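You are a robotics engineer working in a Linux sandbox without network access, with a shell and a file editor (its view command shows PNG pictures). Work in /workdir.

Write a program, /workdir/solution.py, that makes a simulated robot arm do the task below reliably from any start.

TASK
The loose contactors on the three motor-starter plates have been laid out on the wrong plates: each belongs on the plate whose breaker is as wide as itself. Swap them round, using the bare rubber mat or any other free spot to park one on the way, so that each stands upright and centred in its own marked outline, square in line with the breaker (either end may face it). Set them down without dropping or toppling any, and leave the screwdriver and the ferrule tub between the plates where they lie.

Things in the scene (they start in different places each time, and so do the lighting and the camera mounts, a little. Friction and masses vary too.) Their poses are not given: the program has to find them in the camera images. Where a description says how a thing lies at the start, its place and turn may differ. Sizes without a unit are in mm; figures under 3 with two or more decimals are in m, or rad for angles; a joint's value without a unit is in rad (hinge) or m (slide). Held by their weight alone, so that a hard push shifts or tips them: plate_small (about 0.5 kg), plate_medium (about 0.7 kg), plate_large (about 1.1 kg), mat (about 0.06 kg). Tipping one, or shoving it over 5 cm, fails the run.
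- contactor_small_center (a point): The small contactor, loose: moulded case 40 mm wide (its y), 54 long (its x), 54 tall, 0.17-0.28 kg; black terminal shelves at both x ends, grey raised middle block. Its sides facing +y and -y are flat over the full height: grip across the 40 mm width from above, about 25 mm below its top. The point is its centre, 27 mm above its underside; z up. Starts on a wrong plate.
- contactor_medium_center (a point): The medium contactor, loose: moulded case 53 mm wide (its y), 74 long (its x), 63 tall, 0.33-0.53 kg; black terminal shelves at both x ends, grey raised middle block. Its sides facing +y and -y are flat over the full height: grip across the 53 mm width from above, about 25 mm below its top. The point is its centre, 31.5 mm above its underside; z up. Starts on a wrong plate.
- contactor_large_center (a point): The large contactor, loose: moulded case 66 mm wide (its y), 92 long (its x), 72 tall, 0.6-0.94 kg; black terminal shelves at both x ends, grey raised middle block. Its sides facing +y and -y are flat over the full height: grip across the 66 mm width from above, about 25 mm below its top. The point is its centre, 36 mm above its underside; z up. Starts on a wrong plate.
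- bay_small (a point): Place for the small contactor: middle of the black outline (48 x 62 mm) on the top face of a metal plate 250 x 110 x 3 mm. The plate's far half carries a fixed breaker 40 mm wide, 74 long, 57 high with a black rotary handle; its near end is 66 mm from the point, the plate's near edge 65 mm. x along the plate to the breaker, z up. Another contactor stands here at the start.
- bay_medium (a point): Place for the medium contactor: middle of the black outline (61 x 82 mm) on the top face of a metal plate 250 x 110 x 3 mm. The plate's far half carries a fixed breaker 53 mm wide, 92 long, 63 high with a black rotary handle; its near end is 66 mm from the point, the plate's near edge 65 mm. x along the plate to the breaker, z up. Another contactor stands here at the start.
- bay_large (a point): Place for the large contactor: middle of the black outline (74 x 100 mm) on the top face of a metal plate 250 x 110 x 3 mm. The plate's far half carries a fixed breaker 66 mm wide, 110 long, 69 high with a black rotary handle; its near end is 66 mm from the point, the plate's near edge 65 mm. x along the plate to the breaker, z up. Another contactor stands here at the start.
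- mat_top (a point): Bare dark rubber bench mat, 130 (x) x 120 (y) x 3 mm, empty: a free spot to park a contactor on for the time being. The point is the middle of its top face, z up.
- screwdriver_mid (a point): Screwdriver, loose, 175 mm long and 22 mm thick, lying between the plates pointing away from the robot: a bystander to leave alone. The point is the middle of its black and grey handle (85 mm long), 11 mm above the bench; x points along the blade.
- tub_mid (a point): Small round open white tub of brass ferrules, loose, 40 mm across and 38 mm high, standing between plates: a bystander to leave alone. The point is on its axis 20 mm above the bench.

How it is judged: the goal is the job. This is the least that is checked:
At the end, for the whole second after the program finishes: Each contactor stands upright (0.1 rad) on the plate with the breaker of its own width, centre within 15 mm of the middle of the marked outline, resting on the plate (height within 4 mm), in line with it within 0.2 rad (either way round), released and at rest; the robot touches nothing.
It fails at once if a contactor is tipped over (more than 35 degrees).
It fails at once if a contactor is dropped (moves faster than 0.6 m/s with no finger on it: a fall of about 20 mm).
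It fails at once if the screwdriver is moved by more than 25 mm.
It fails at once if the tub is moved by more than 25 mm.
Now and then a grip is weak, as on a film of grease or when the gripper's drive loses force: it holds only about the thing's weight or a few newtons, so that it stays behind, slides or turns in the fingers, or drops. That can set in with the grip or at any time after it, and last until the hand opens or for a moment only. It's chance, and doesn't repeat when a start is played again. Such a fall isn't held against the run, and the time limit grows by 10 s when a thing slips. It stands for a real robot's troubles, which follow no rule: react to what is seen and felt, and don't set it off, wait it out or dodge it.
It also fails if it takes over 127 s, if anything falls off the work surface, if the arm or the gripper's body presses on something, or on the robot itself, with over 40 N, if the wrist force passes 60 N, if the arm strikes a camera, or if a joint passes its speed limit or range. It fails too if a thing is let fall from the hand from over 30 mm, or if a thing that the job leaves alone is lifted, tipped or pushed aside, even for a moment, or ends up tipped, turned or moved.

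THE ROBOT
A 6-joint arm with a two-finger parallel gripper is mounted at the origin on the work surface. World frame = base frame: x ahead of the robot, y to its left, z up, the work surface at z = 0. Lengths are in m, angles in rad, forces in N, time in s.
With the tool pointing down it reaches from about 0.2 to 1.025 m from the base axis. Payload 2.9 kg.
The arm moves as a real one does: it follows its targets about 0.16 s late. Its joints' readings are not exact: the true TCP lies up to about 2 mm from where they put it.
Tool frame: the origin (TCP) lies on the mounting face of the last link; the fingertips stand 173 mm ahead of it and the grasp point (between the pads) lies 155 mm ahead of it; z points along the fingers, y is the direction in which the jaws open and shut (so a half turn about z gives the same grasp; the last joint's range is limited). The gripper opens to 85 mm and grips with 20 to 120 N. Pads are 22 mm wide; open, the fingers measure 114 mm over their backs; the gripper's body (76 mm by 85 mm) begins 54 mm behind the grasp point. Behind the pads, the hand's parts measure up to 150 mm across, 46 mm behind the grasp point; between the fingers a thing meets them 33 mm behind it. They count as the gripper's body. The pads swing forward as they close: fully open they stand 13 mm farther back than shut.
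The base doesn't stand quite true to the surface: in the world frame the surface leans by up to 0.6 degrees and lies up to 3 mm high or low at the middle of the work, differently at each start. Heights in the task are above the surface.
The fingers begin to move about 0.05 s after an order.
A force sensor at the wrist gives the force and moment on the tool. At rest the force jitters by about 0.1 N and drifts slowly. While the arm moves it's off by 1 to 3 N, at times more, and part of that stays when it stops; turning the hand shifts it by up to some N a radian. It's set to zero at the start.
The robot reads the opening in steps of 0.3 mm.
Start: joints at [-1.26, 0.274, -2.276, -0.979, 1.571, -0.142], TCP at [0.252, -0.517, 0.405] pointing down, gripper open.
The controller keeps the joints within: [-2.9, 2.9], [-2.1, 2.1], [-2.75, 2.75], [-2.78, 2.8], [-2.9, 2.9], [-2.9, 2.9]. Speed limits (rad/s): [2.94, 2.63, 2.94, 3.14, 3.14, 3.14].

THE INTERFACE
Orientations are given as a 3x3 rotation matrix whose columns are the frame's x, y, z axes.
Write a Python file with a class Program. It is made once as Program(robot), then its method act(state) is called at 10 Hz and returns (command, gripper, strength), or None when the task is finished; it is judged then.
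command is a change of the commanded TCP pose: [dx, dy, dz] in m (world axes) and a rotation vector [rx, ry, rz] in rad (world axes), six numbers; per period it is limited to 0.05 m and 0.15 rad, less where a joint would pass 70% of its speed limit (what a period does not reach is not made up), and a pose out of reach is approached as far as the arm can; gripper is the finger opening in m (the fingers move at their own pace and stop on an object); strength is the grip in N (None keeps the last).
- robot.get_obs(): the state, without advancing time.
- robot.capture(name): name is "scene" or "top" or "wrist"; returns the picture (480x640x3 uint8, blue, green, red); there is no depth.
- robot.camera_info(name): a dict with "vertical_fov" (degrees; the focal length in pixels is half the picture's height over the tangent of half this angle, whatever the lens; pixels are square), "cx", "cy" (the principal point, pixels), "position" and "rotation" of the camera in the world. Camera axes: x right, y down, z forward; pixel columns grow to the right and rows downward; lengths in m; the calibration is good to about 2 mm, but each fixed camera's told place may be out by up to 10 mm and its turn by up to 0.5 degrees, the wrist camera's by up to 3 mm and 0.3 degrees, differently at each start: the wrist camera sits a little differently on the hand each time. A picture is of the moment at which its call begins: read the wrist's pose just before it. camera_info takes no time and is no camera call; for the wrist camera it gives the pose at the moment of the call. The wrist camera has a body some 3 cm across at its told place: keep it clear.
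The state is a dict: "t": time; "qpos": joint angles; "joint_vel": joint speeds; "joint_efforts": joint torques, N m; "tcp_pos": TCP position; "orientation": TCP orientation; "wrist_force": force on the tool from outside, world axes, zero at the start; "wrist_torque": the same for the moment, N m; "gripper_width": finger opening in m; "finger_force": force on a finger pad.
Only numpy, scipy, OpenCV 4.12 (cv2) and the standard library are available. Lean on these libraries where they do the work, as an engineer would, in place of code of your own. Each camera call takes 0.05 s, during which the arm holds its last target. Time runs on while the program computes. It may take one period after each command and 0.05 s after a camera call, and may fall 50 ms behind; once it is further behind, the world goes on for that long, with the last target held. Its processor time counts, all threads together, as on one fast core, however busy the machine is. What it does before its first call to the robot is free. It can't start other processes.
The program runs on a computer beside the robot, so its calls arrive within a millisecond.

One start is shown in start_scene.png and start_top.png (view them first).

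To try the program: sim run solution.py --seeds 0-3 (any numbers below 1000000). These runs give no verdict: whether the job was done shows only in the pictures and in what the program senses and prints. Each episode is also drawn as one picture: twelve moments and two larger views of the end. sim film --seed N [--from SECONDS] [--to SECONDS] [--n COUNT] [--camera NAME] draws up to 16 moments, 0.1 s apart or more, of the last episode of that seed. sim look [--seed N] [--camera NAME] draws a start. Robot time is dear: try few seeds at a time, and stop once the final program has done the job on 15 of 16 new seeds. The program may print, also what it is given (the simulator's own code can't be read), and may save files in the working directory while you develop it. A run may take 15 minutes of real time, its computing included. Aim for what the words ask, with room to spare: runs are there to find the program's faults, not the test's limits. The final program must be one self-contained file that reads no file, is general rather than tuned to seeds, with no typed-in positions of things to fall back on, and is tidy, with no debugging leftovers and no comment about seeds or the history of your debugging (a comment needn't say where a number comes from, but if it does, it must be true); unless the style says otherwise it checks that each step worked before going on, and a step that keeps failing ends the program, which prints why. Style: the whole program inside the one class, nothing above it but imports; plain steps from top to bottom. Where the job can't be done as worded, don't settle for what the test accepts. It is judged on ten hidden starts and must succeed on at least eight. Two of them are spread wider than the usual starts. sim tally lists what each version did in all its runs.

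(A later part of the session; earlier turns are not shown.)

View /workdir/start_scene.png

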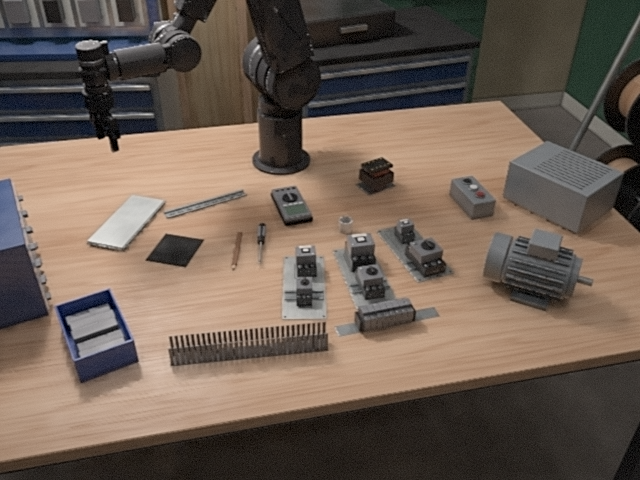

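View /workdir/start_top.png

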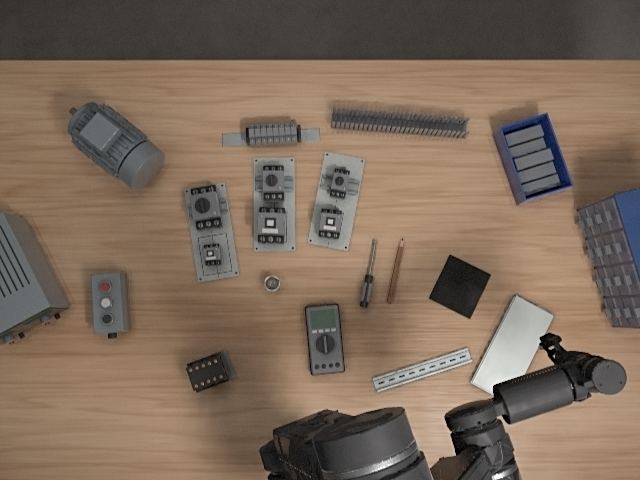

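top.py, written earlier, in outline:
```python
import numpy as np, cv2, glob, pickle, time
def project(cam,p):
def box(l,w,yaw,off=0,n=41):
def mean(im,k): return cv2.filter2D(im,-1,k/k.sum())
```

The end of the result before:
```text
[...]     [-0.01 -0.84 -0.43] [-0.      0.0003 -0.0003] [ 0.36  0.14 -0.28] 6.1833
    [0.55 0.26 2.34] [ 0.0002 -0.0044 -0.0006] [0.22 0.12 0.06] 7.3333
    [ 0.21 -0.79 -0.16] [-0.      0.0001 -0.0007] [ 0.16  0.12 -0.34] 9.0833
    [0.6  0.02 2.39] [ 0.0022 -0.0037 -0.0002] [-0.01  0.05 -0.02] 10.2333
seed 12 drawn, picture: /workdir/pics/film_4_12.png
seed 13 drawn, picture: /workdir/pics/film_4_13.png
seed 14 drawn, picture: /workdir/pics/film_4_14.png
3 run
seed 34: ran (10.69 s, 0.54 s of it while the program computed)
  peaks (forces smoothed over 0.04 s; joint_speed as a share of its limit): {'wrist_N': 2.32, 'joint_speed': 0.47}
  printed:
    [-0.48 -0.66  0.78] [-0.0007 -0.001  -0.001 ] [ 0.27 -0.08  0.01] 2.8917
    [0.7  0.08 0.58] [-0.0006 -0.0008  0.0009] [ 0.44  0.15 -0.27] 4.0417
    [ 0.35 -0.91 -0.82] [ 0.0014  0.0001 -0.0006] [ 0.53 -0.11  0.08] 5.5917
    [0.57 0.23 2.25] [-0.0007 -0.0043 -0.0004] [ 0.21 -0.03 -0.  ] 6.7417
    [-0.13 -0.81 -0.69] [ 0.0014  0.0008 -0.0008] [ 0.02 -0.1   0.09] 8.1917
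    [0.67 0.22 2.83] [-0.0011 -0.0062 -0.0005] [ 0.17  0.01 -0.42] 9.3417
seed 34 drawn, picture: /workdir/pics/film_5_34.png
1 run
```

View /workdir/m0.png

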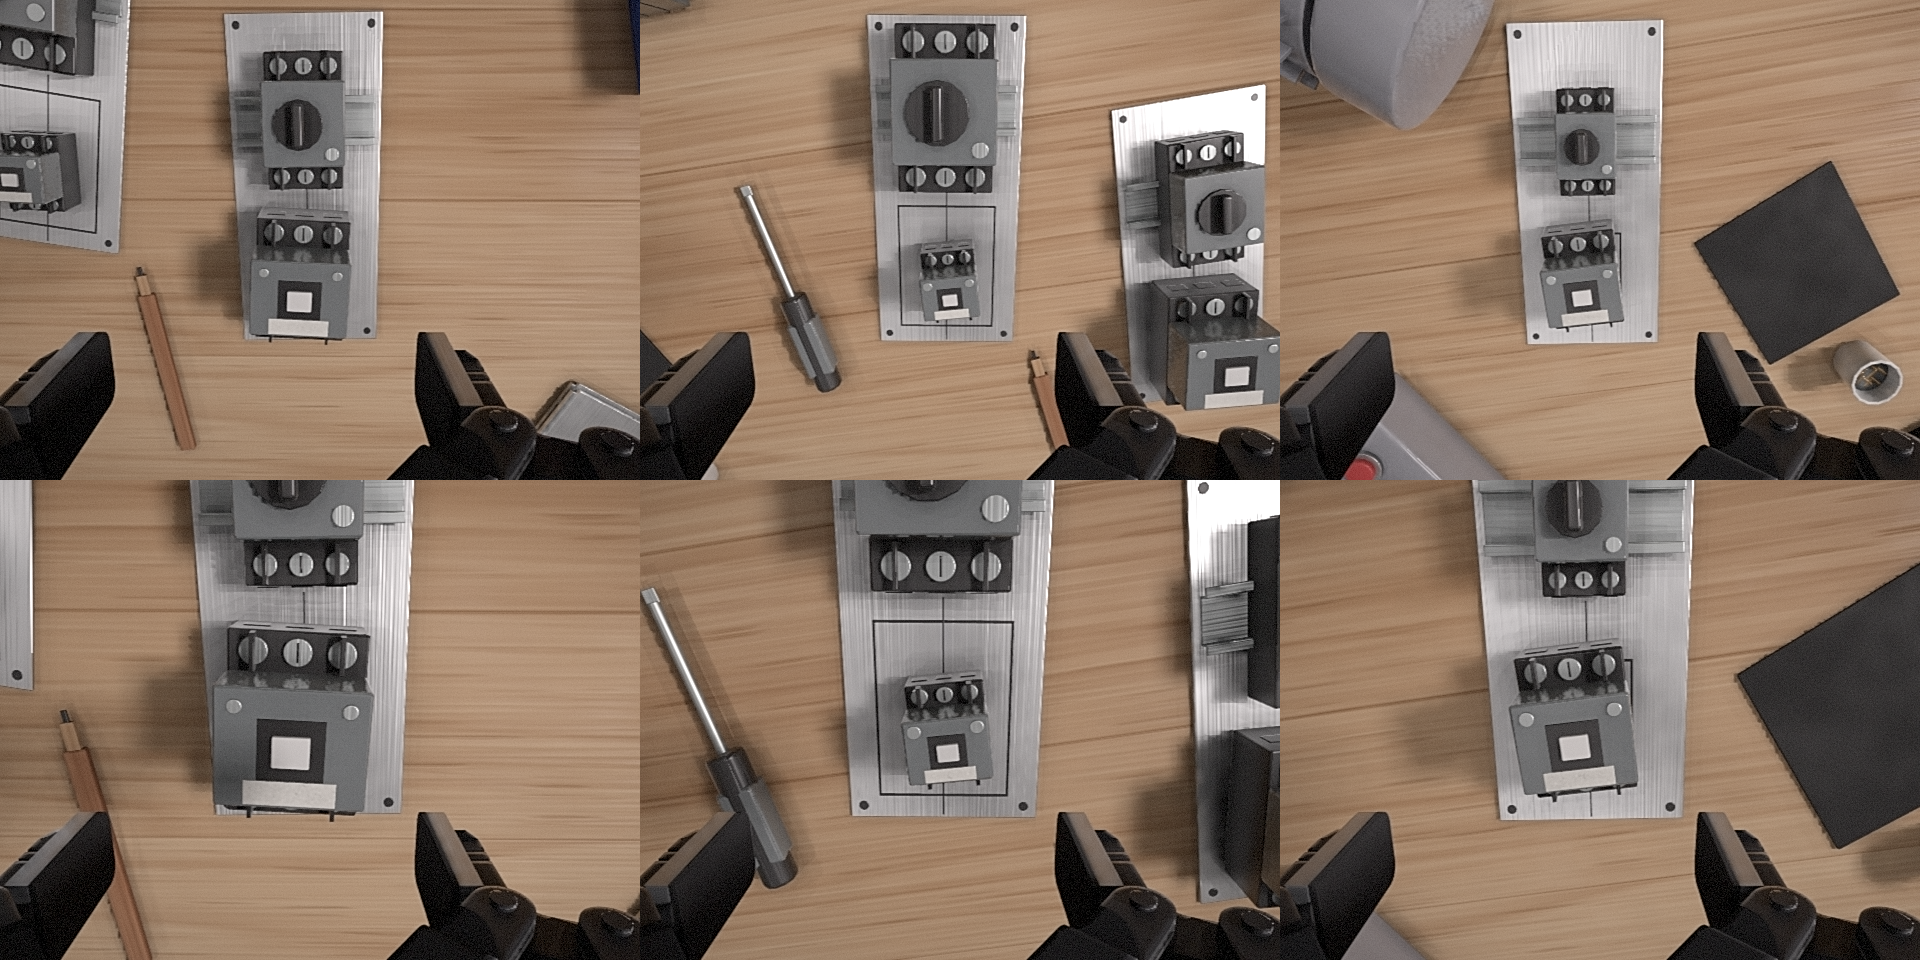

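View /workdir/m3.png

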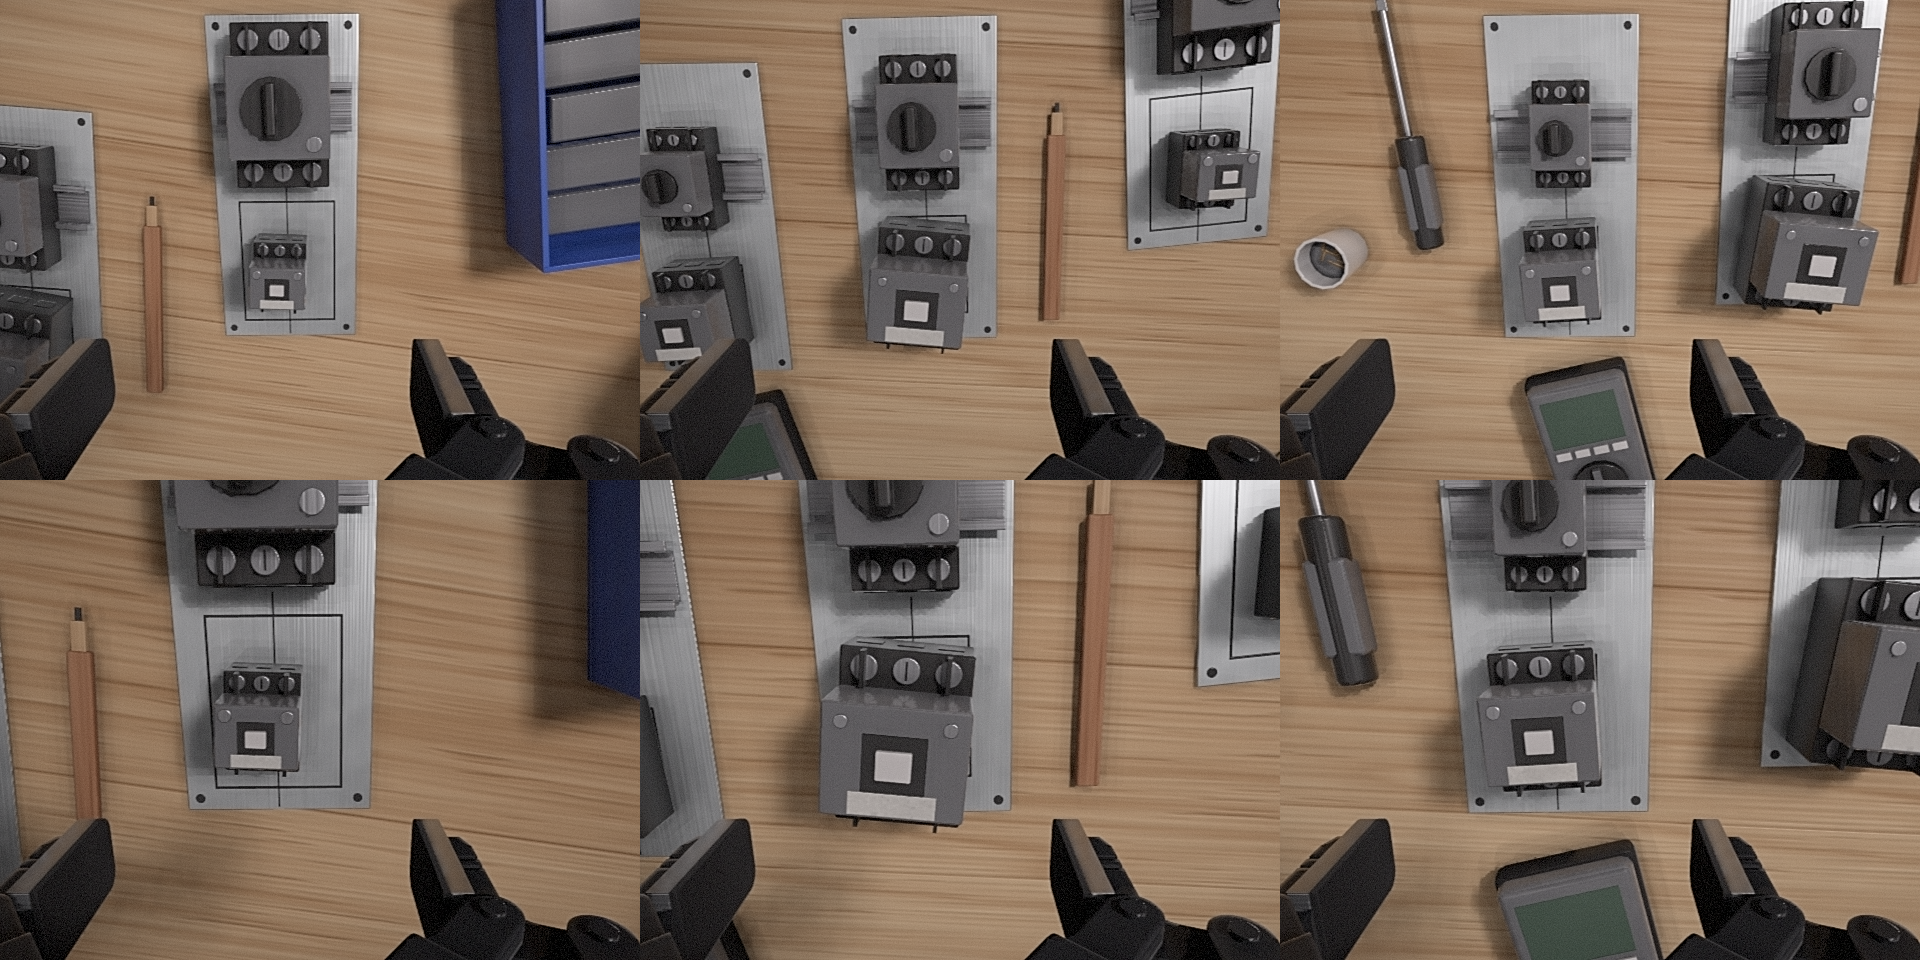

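```bash
cd /workdir; cat > w.py <<'E'
import numpy as np, cv2, glob, pickle
from top import project
from scipy.optimize import least_squares
from scipy.ndimage import map_coordinates
np.set_printoptions(precision=4,suppress=True,linewidth=150)
def place(pose,uv,z):
    c,s=np.cos(pose[2]),np.sin(pose[2]); uv=np.asarray(uv,float)
    u,v=uv[...,0],uv[...,1]
    return np.stack([pose[0]+c*u-s*v,pose[1]+s*u+c*v,z+0*u],-1)
def rect(img,cam,pose,z,hl,hw,step):
    u,v=np.meshgrid(np.arange(-round(hl/step),round(hl/step)+1)*step,np.arange(-round(hw/step),round(hw/step)+1)*step,indexing='ij')
    return cv2.remap(img,project(cam,place(pose,np.dstack([u,v]),z)).astype(np.float32),None,cv2.INTER_LINEAR)
def back(cam,px,z):
    f=240/np.tan(np.radians(cam['vertical_fov'])/2)
    d=np.c_[(px-[cam['cx'],cam['cy']])/f,np.ones(len(px))]@cam['rotation'].T
    return cam['position']+d*((z-cam['position'][2])/d[:,2:])
def fitplate(img,cam,pose):
    m=cv2.GaussianBlur(img.astype(np.float32),(0,0),1)
    warm=(m[...,2]-m[...,0])/(m.sum(2)+20); w=np.median(warm)
    wood=np.clip(warm/w,0,1)
    x=np.r_[pose,.003]
    a=np.linspace(-.118,.118,60);b=np.linspace(-.05,.05,25)
    P=np.r_[np.c_[a,0*a+.055],np.c_[a,0*a-.055],np.c_[0*b+.125,b],np.c_[0*b-.125,b]]
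    N=np.repeat([[0,1],[0,-1],[1,0],[-1,0]],[60,60,25,25],0)
    for reach in (.028,.008,.004):
        t=np.arange(-reach-.002,reach+.002,.0004)
        px=project(cam,place(x,P[:,None]+N[:,None]*t[:,None],x[3]))
        prof=map_coordinates(wood,[px[...,1],px[...,0]],order=1,cval=np.nan)
        from scipy.ndimage import gaussian_filter1d as gf
        g=np.nan_to_num(gf(prof,3,order=1,axis=1))
        k=g.argmax(1);ok=g.max(1)>.05
        e=px[np.arange(len(k)),k][ok]
        def res(x):
            q=back(cam,e,x[3])[:,:2]-place(x,P[ok],0)[:,:2]
            return (q*place([0,0,x[2]],N[ok],0)[:,:2]).sum(1)*1000
        x=least_squares(res,x,loss='cauchy',f_scale=.6,x_scale=[.001,.001,.01,.001]).x
    r=res(x)
    return x,(abs(r)<1).sum()/len(P),np.median(abs(r))
if __name__=='__main__':
  rows=[]
  for f in sorted(glob.glob('d/probe*')):
    L=pickle.load(open(f,'rb'));row=[]
    for i in (1,3,5):
        _,tag,img,cam,st=L[i]
        x,q,md=fitplate(img,cam,tag); print(np.array(tag),x,q,md)
        row.append(rect(img,cam,x,x[3]+.045,.14,.06,.0005)[::-1,::-1])
    rows.append(np.hstack(row))
  cv2.imwrite('m.png',np.vstack([np.hstack(rows[:2]),np.hstack(rows[2:])]))
E
python3 w.py
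```

View /workdir/m.png

```text
[ 0.574 -0.28   0.   ] [ 0.5767 -0.2874  0.0128  0.0069] 0.9352941176470588 0.051540197676944295
[ 0.658 -0.096 -0.15 ] [ 0.6579 -0.1029 -0.1583  0.007 ] 1.0 0.01901609917499908
[ 0.61   0.372 -0.15 ] [ 0.6066  0.3644 -0.1326  0.0048] 1.0 0.025225450189972454
[ 0.678 -0.088 -0.15 ] [ 0.6774 -0.0974 -0.1766  0.0031] 0.888235294117647 0.3596980809104118
[0.622 0.112 0.15 ] [0.6248 0.1013 0.1413 0.0016] 1.0 0.3077404445769142
[0.506 0.36  0.1  ] [0.5089 0.3506 0.0844 0.0006] 1.0 0.040743001516658585
[ 0.714 -0.18  -0.1  ] [ 0.7053 -0.1881 -0.0975  0.003 ] 1.0 0.017139251138082685
[ 0.662  0.016 -0.2  ] [ 0.6518  0.0079 -0.2018  0.0031] 1.0 0.021336614075971073
[0.526 0.236 0.1  ] [0.5159 0.2248 0.1243 0.0046] 0.8823529411764706 0.03800165271968814
[ 0.662 -0.356  0.15 ] [ 0.663  -0.3467  0.1579 -0.0011] 1.0 0.004526719367972913
[ 0.57 -0.16  0.05] [ 0.5704 -0.1496  0.0688 -0.0054] 0.8529411764705882 0.09142665834208738
[0.53  0.012 0.05 ] [ 0.5309  0.0221  0.0586 -0.0002] 1.0 0.03841538895716466
```

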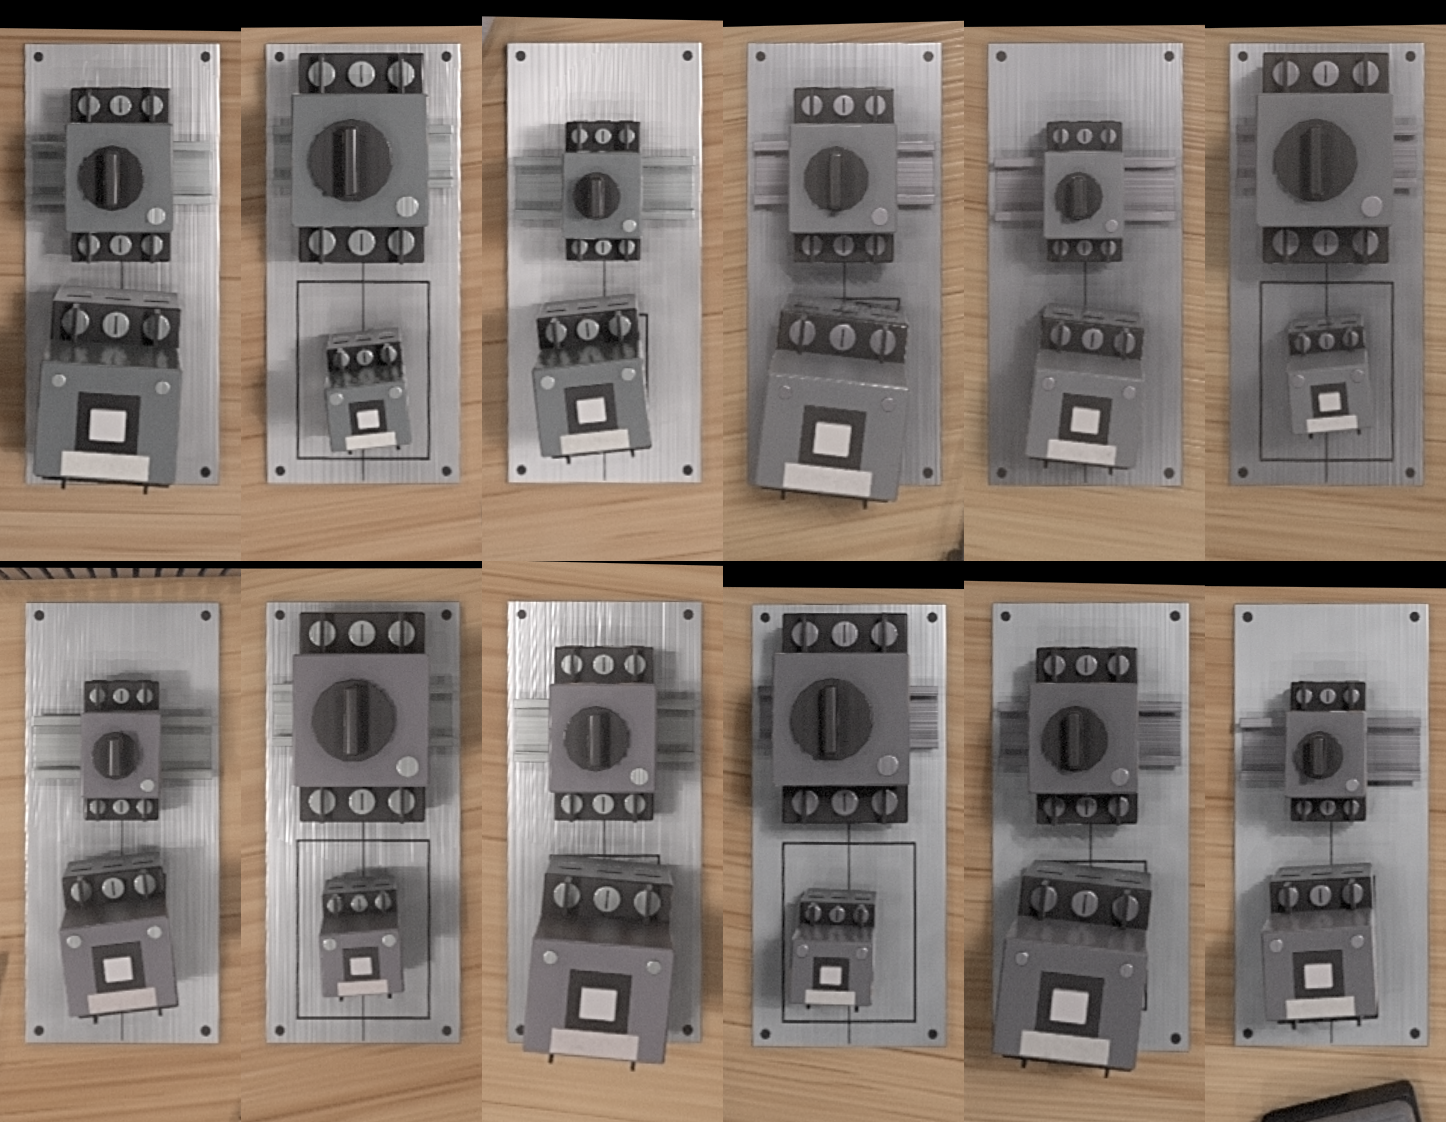

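```bash
cd /workdir; cat > w2.py <<'E'
from w import *
H=[.054,.063,.072]
kinds=[[2,0,1],[2,1,0],[1,0,2],[0,2,1]]
rows=[]
for f,ks in zip(sorted(glob.glob('d/probe*')),kinds):
    L=pickle.load(open(f,'rb'));row=[]
    for i,k in zip((1,3,5),ks):
        _,tag,img,cam,st=L[i]
        x,q,md=fitplate(img,cam,tag)
        bay=np.r_[place(x,[-.06,0],0)[:2],x[2]]
        for j in (0,1):
            _,tag,img,cam,st=L[i+j]
            r=rect(img,cam,bay,x[3]+H[k],.05,.05,.00025)
            g=r.mean(2).astype(np.uint8)
            c=g[150:250,150:250]
            _,b=cv2.threshold(g,0.5*(np.percentile(c,90)+np.percentile(c,10))+20,255,0)
            out=[]
            for cn in cv2.findContours(b,cv2.RETR_LIST,cv2.CHAIN_APPROX_NONE)[0]:
                (cx,cy),(w,h),a=cv2.minAreaRect(cn)
                if 500<w*h<14000 and cv2.contourArea(cn)>.82*w*h and abs(cx-200)<50 and cy<250: out.append(np.round([(cy-200)/4,(cx-200)/4,max(w,h)/4,min(w,h)/4,a],1))
            print(k,j,*out)
            if j: row.append(r[::-1,::-1])
    rows.append(np.hstack(row))
cv2.imwrite('m.png',np.vstack(rows))
E
python3 w2.py
```

View /workdir/m.png

```text
2 0 [-1.2  5.1 16.3 14.1  3.5] [-19.7   6.3  40.6  11.7   4. ]
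2 1 [-0.7  4.8 16.  14.1  3.6] [-19.4   5.8  40.   11.5   3.8]
0 0 [-5.7 -3.5 10.2  8.5 84. ]
0 1 [-5.2 -3.8 10.   8.2 82.6] [-15.8  -5.1  24.3   6.6  83.7]
1 0 [ 2.3  4.7 12.8 10.9 83.7] [-12.3   3.1  32.3   9.1  83.9]
1 1 [ 2.6  4.6 12.7 10.9 83.9] [-12.2   2.8  32.    9.   83.8]
2 0 [-7.5  4.8 16.1 14.3  6.8] [-26.    6.9  40.6  11.6   6.4]
2 1 [-7.2  4.7 16.  14.4  6.6] [-25.9   6.8  40.3  11.5   6.4]
1 0 [-2.6 -0.6 12.8 11.3  6.3] [-17.5   1.1  32.7   9.3   6.2]
1 1 [-2.3 -0.8 12.7 11.2  6.3] [-17.3   0.9  32.4   9.2   6.5]
0 0 [ 2.7 -2.2 10.1  8.3 84.5] [-7.9 -3.3 24.7  6.7 84.3]
0 1 [ 3.2 -2.4  9.9  8.5 84.8] [-7.8 -3.5 24.3  6.6 84.9]
1 0 [ 3.5  0.8 12.7 10.9 83.7] [-11.1  -1.2  32.1   9.   83.4]
1 1 [ 3.6  1.  12.6 10.8 83.5] [-11.2  -0.9  32.    9.   83.1]
0 0 [ 1.4  0.1 10.   8.  86.8] [-9.2 -0.7 24.3  6.7 86.5]
0 1 [ 1.4  0.4  9.8  8.1 85.4] [-9.2 -0.4 24.2  6.4 86.1]
2 0 [-8.3  1.4 16.1 14.   5.2] [-26.7   3.2  40.5  11.6   5.2]
2 1 [-8.4  1.7 16.1 13.9  5.5]
0 0 [-3.5  5.5  9.9  8.3  2. ]
0 1 [-3.   6.   9.8  8.4  2.4] [-13.9   6.3  24.2   6.4   2.5]
2 0 [-10.6   4.8  16.4  14.5   6.9] [-29.5   6.9  41.   11.7   6.3]
2 1 [-9.7  5.5 16.4 14.7  6.3] [-29.    7.5  41.2  11.7   6.6]
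1 0 [-0.1  2.  12.8 11.2 87.6] [-15.    0.9  32.6   9.2  86.9]
1 1 [ 0.5  2.4 12.8 11.1 87.1] [-14.7   1.4  32.2   9.1  86.9]
```

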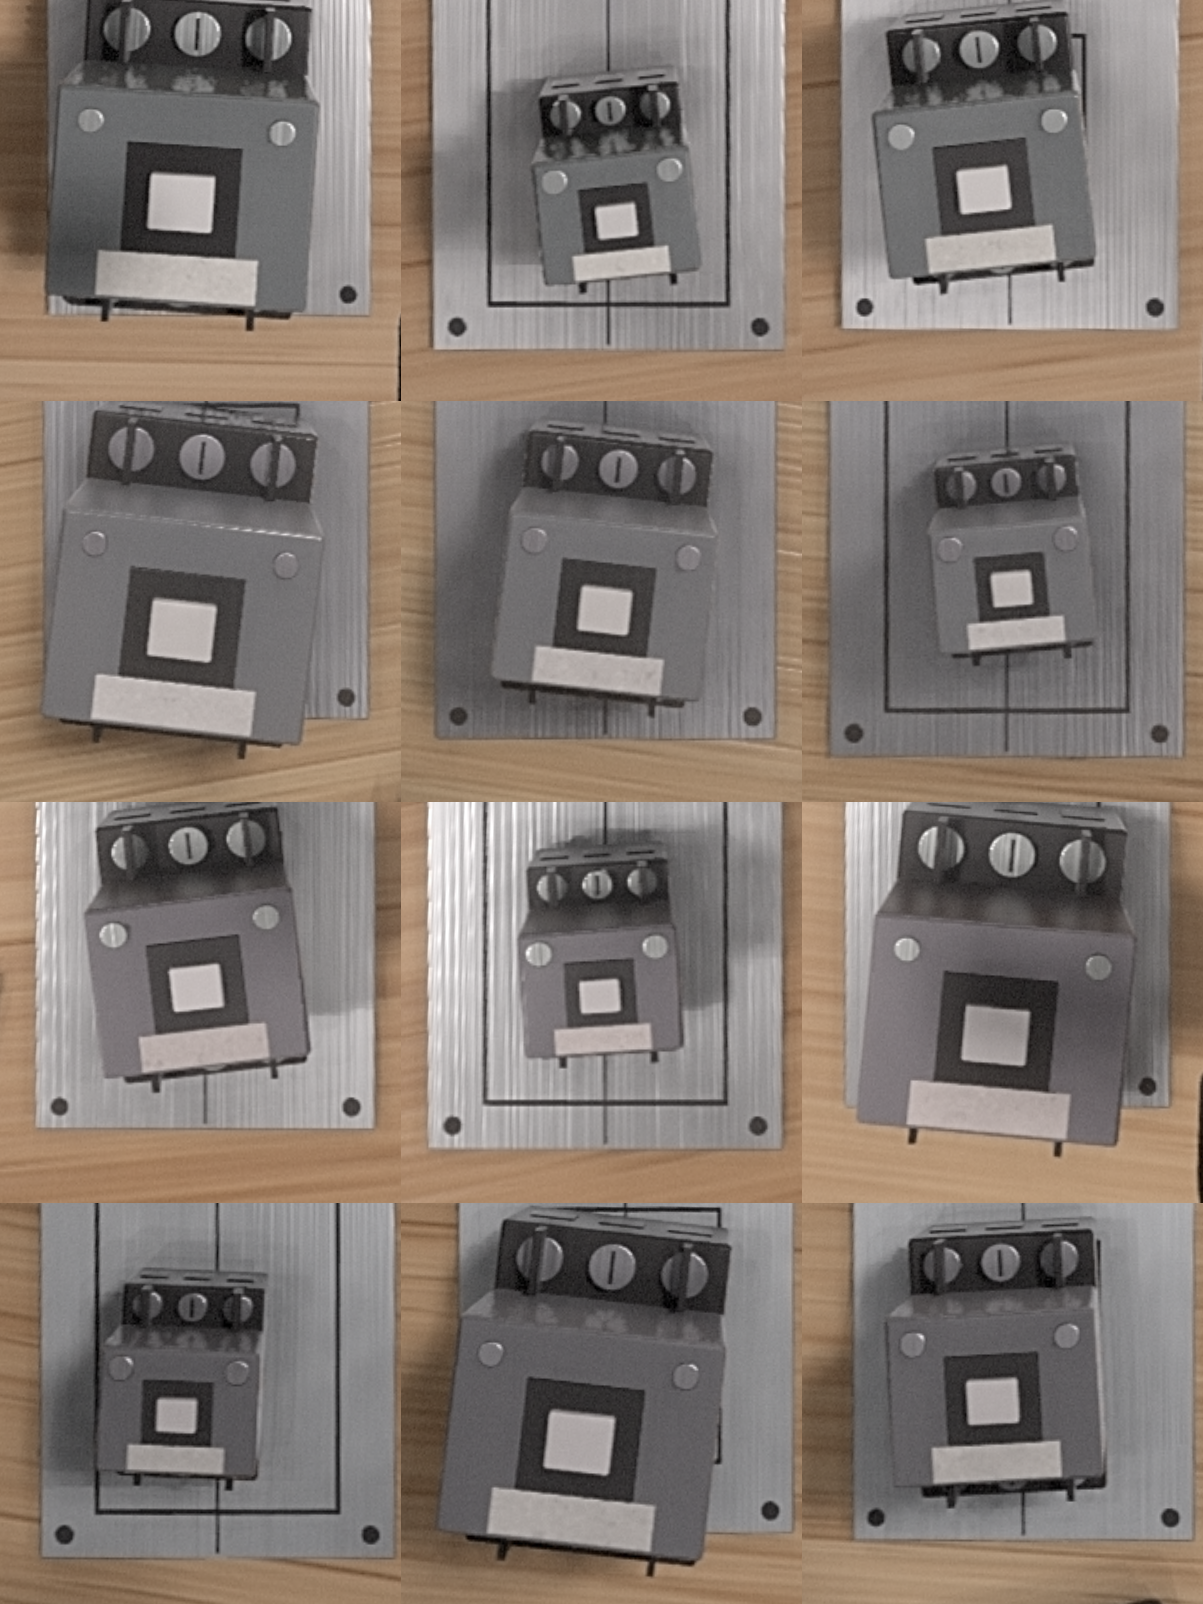

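```bash
cd /workdir; cat > t2.py <<'E'
import numpy as np, cv2, glob, pickle
from top import project
from scipy import ndimage as ni
cam=pickle.load(open(glob.glob('d/start*')[0],'rb'))['top'][1]
STEP=.0025
gx,gy=np.meshgrid(np.arange(0.2,.9,STEP),np.arange(-0.6,0.6,STEP),indexing='ij')
T=[]
for f in sorted(glob.glob('tops/*')):
    uv=project(cam,np.dstack([gx,gy,0*gx+.003])).astype(np.float32)
    im=cv2.imread(f)
    m=cv2.remap(cv2.GaussianBlur(im,(0,0),.7),uv,None,cv2.INTER_LINEAR)
    bg=cv2.medianBlur(m,15).astype(np.float32); m=m.astype(np.float32)
    warm=(m[...,2]-m[...,0])/(m.sum(2)+20);w=np.median(warm)
    thing=warm<.6*w
    lvl=np.median(m.mean(2))
    odd=np.abs(m-bg).max(2)>.13*lvl
    dark=m.mean(2)<.55*lvl
    o=np.dstack([thing,dark,odd]).astype(np.uint8)*255
    T.append(o[::-1,::-1])
cv2.imwrite('m.png',np.vstack([np.hstack(T[i:i+4]) for i in range(12,40,4)]))
E
python3 t2.py
```

View /workdir/m.png

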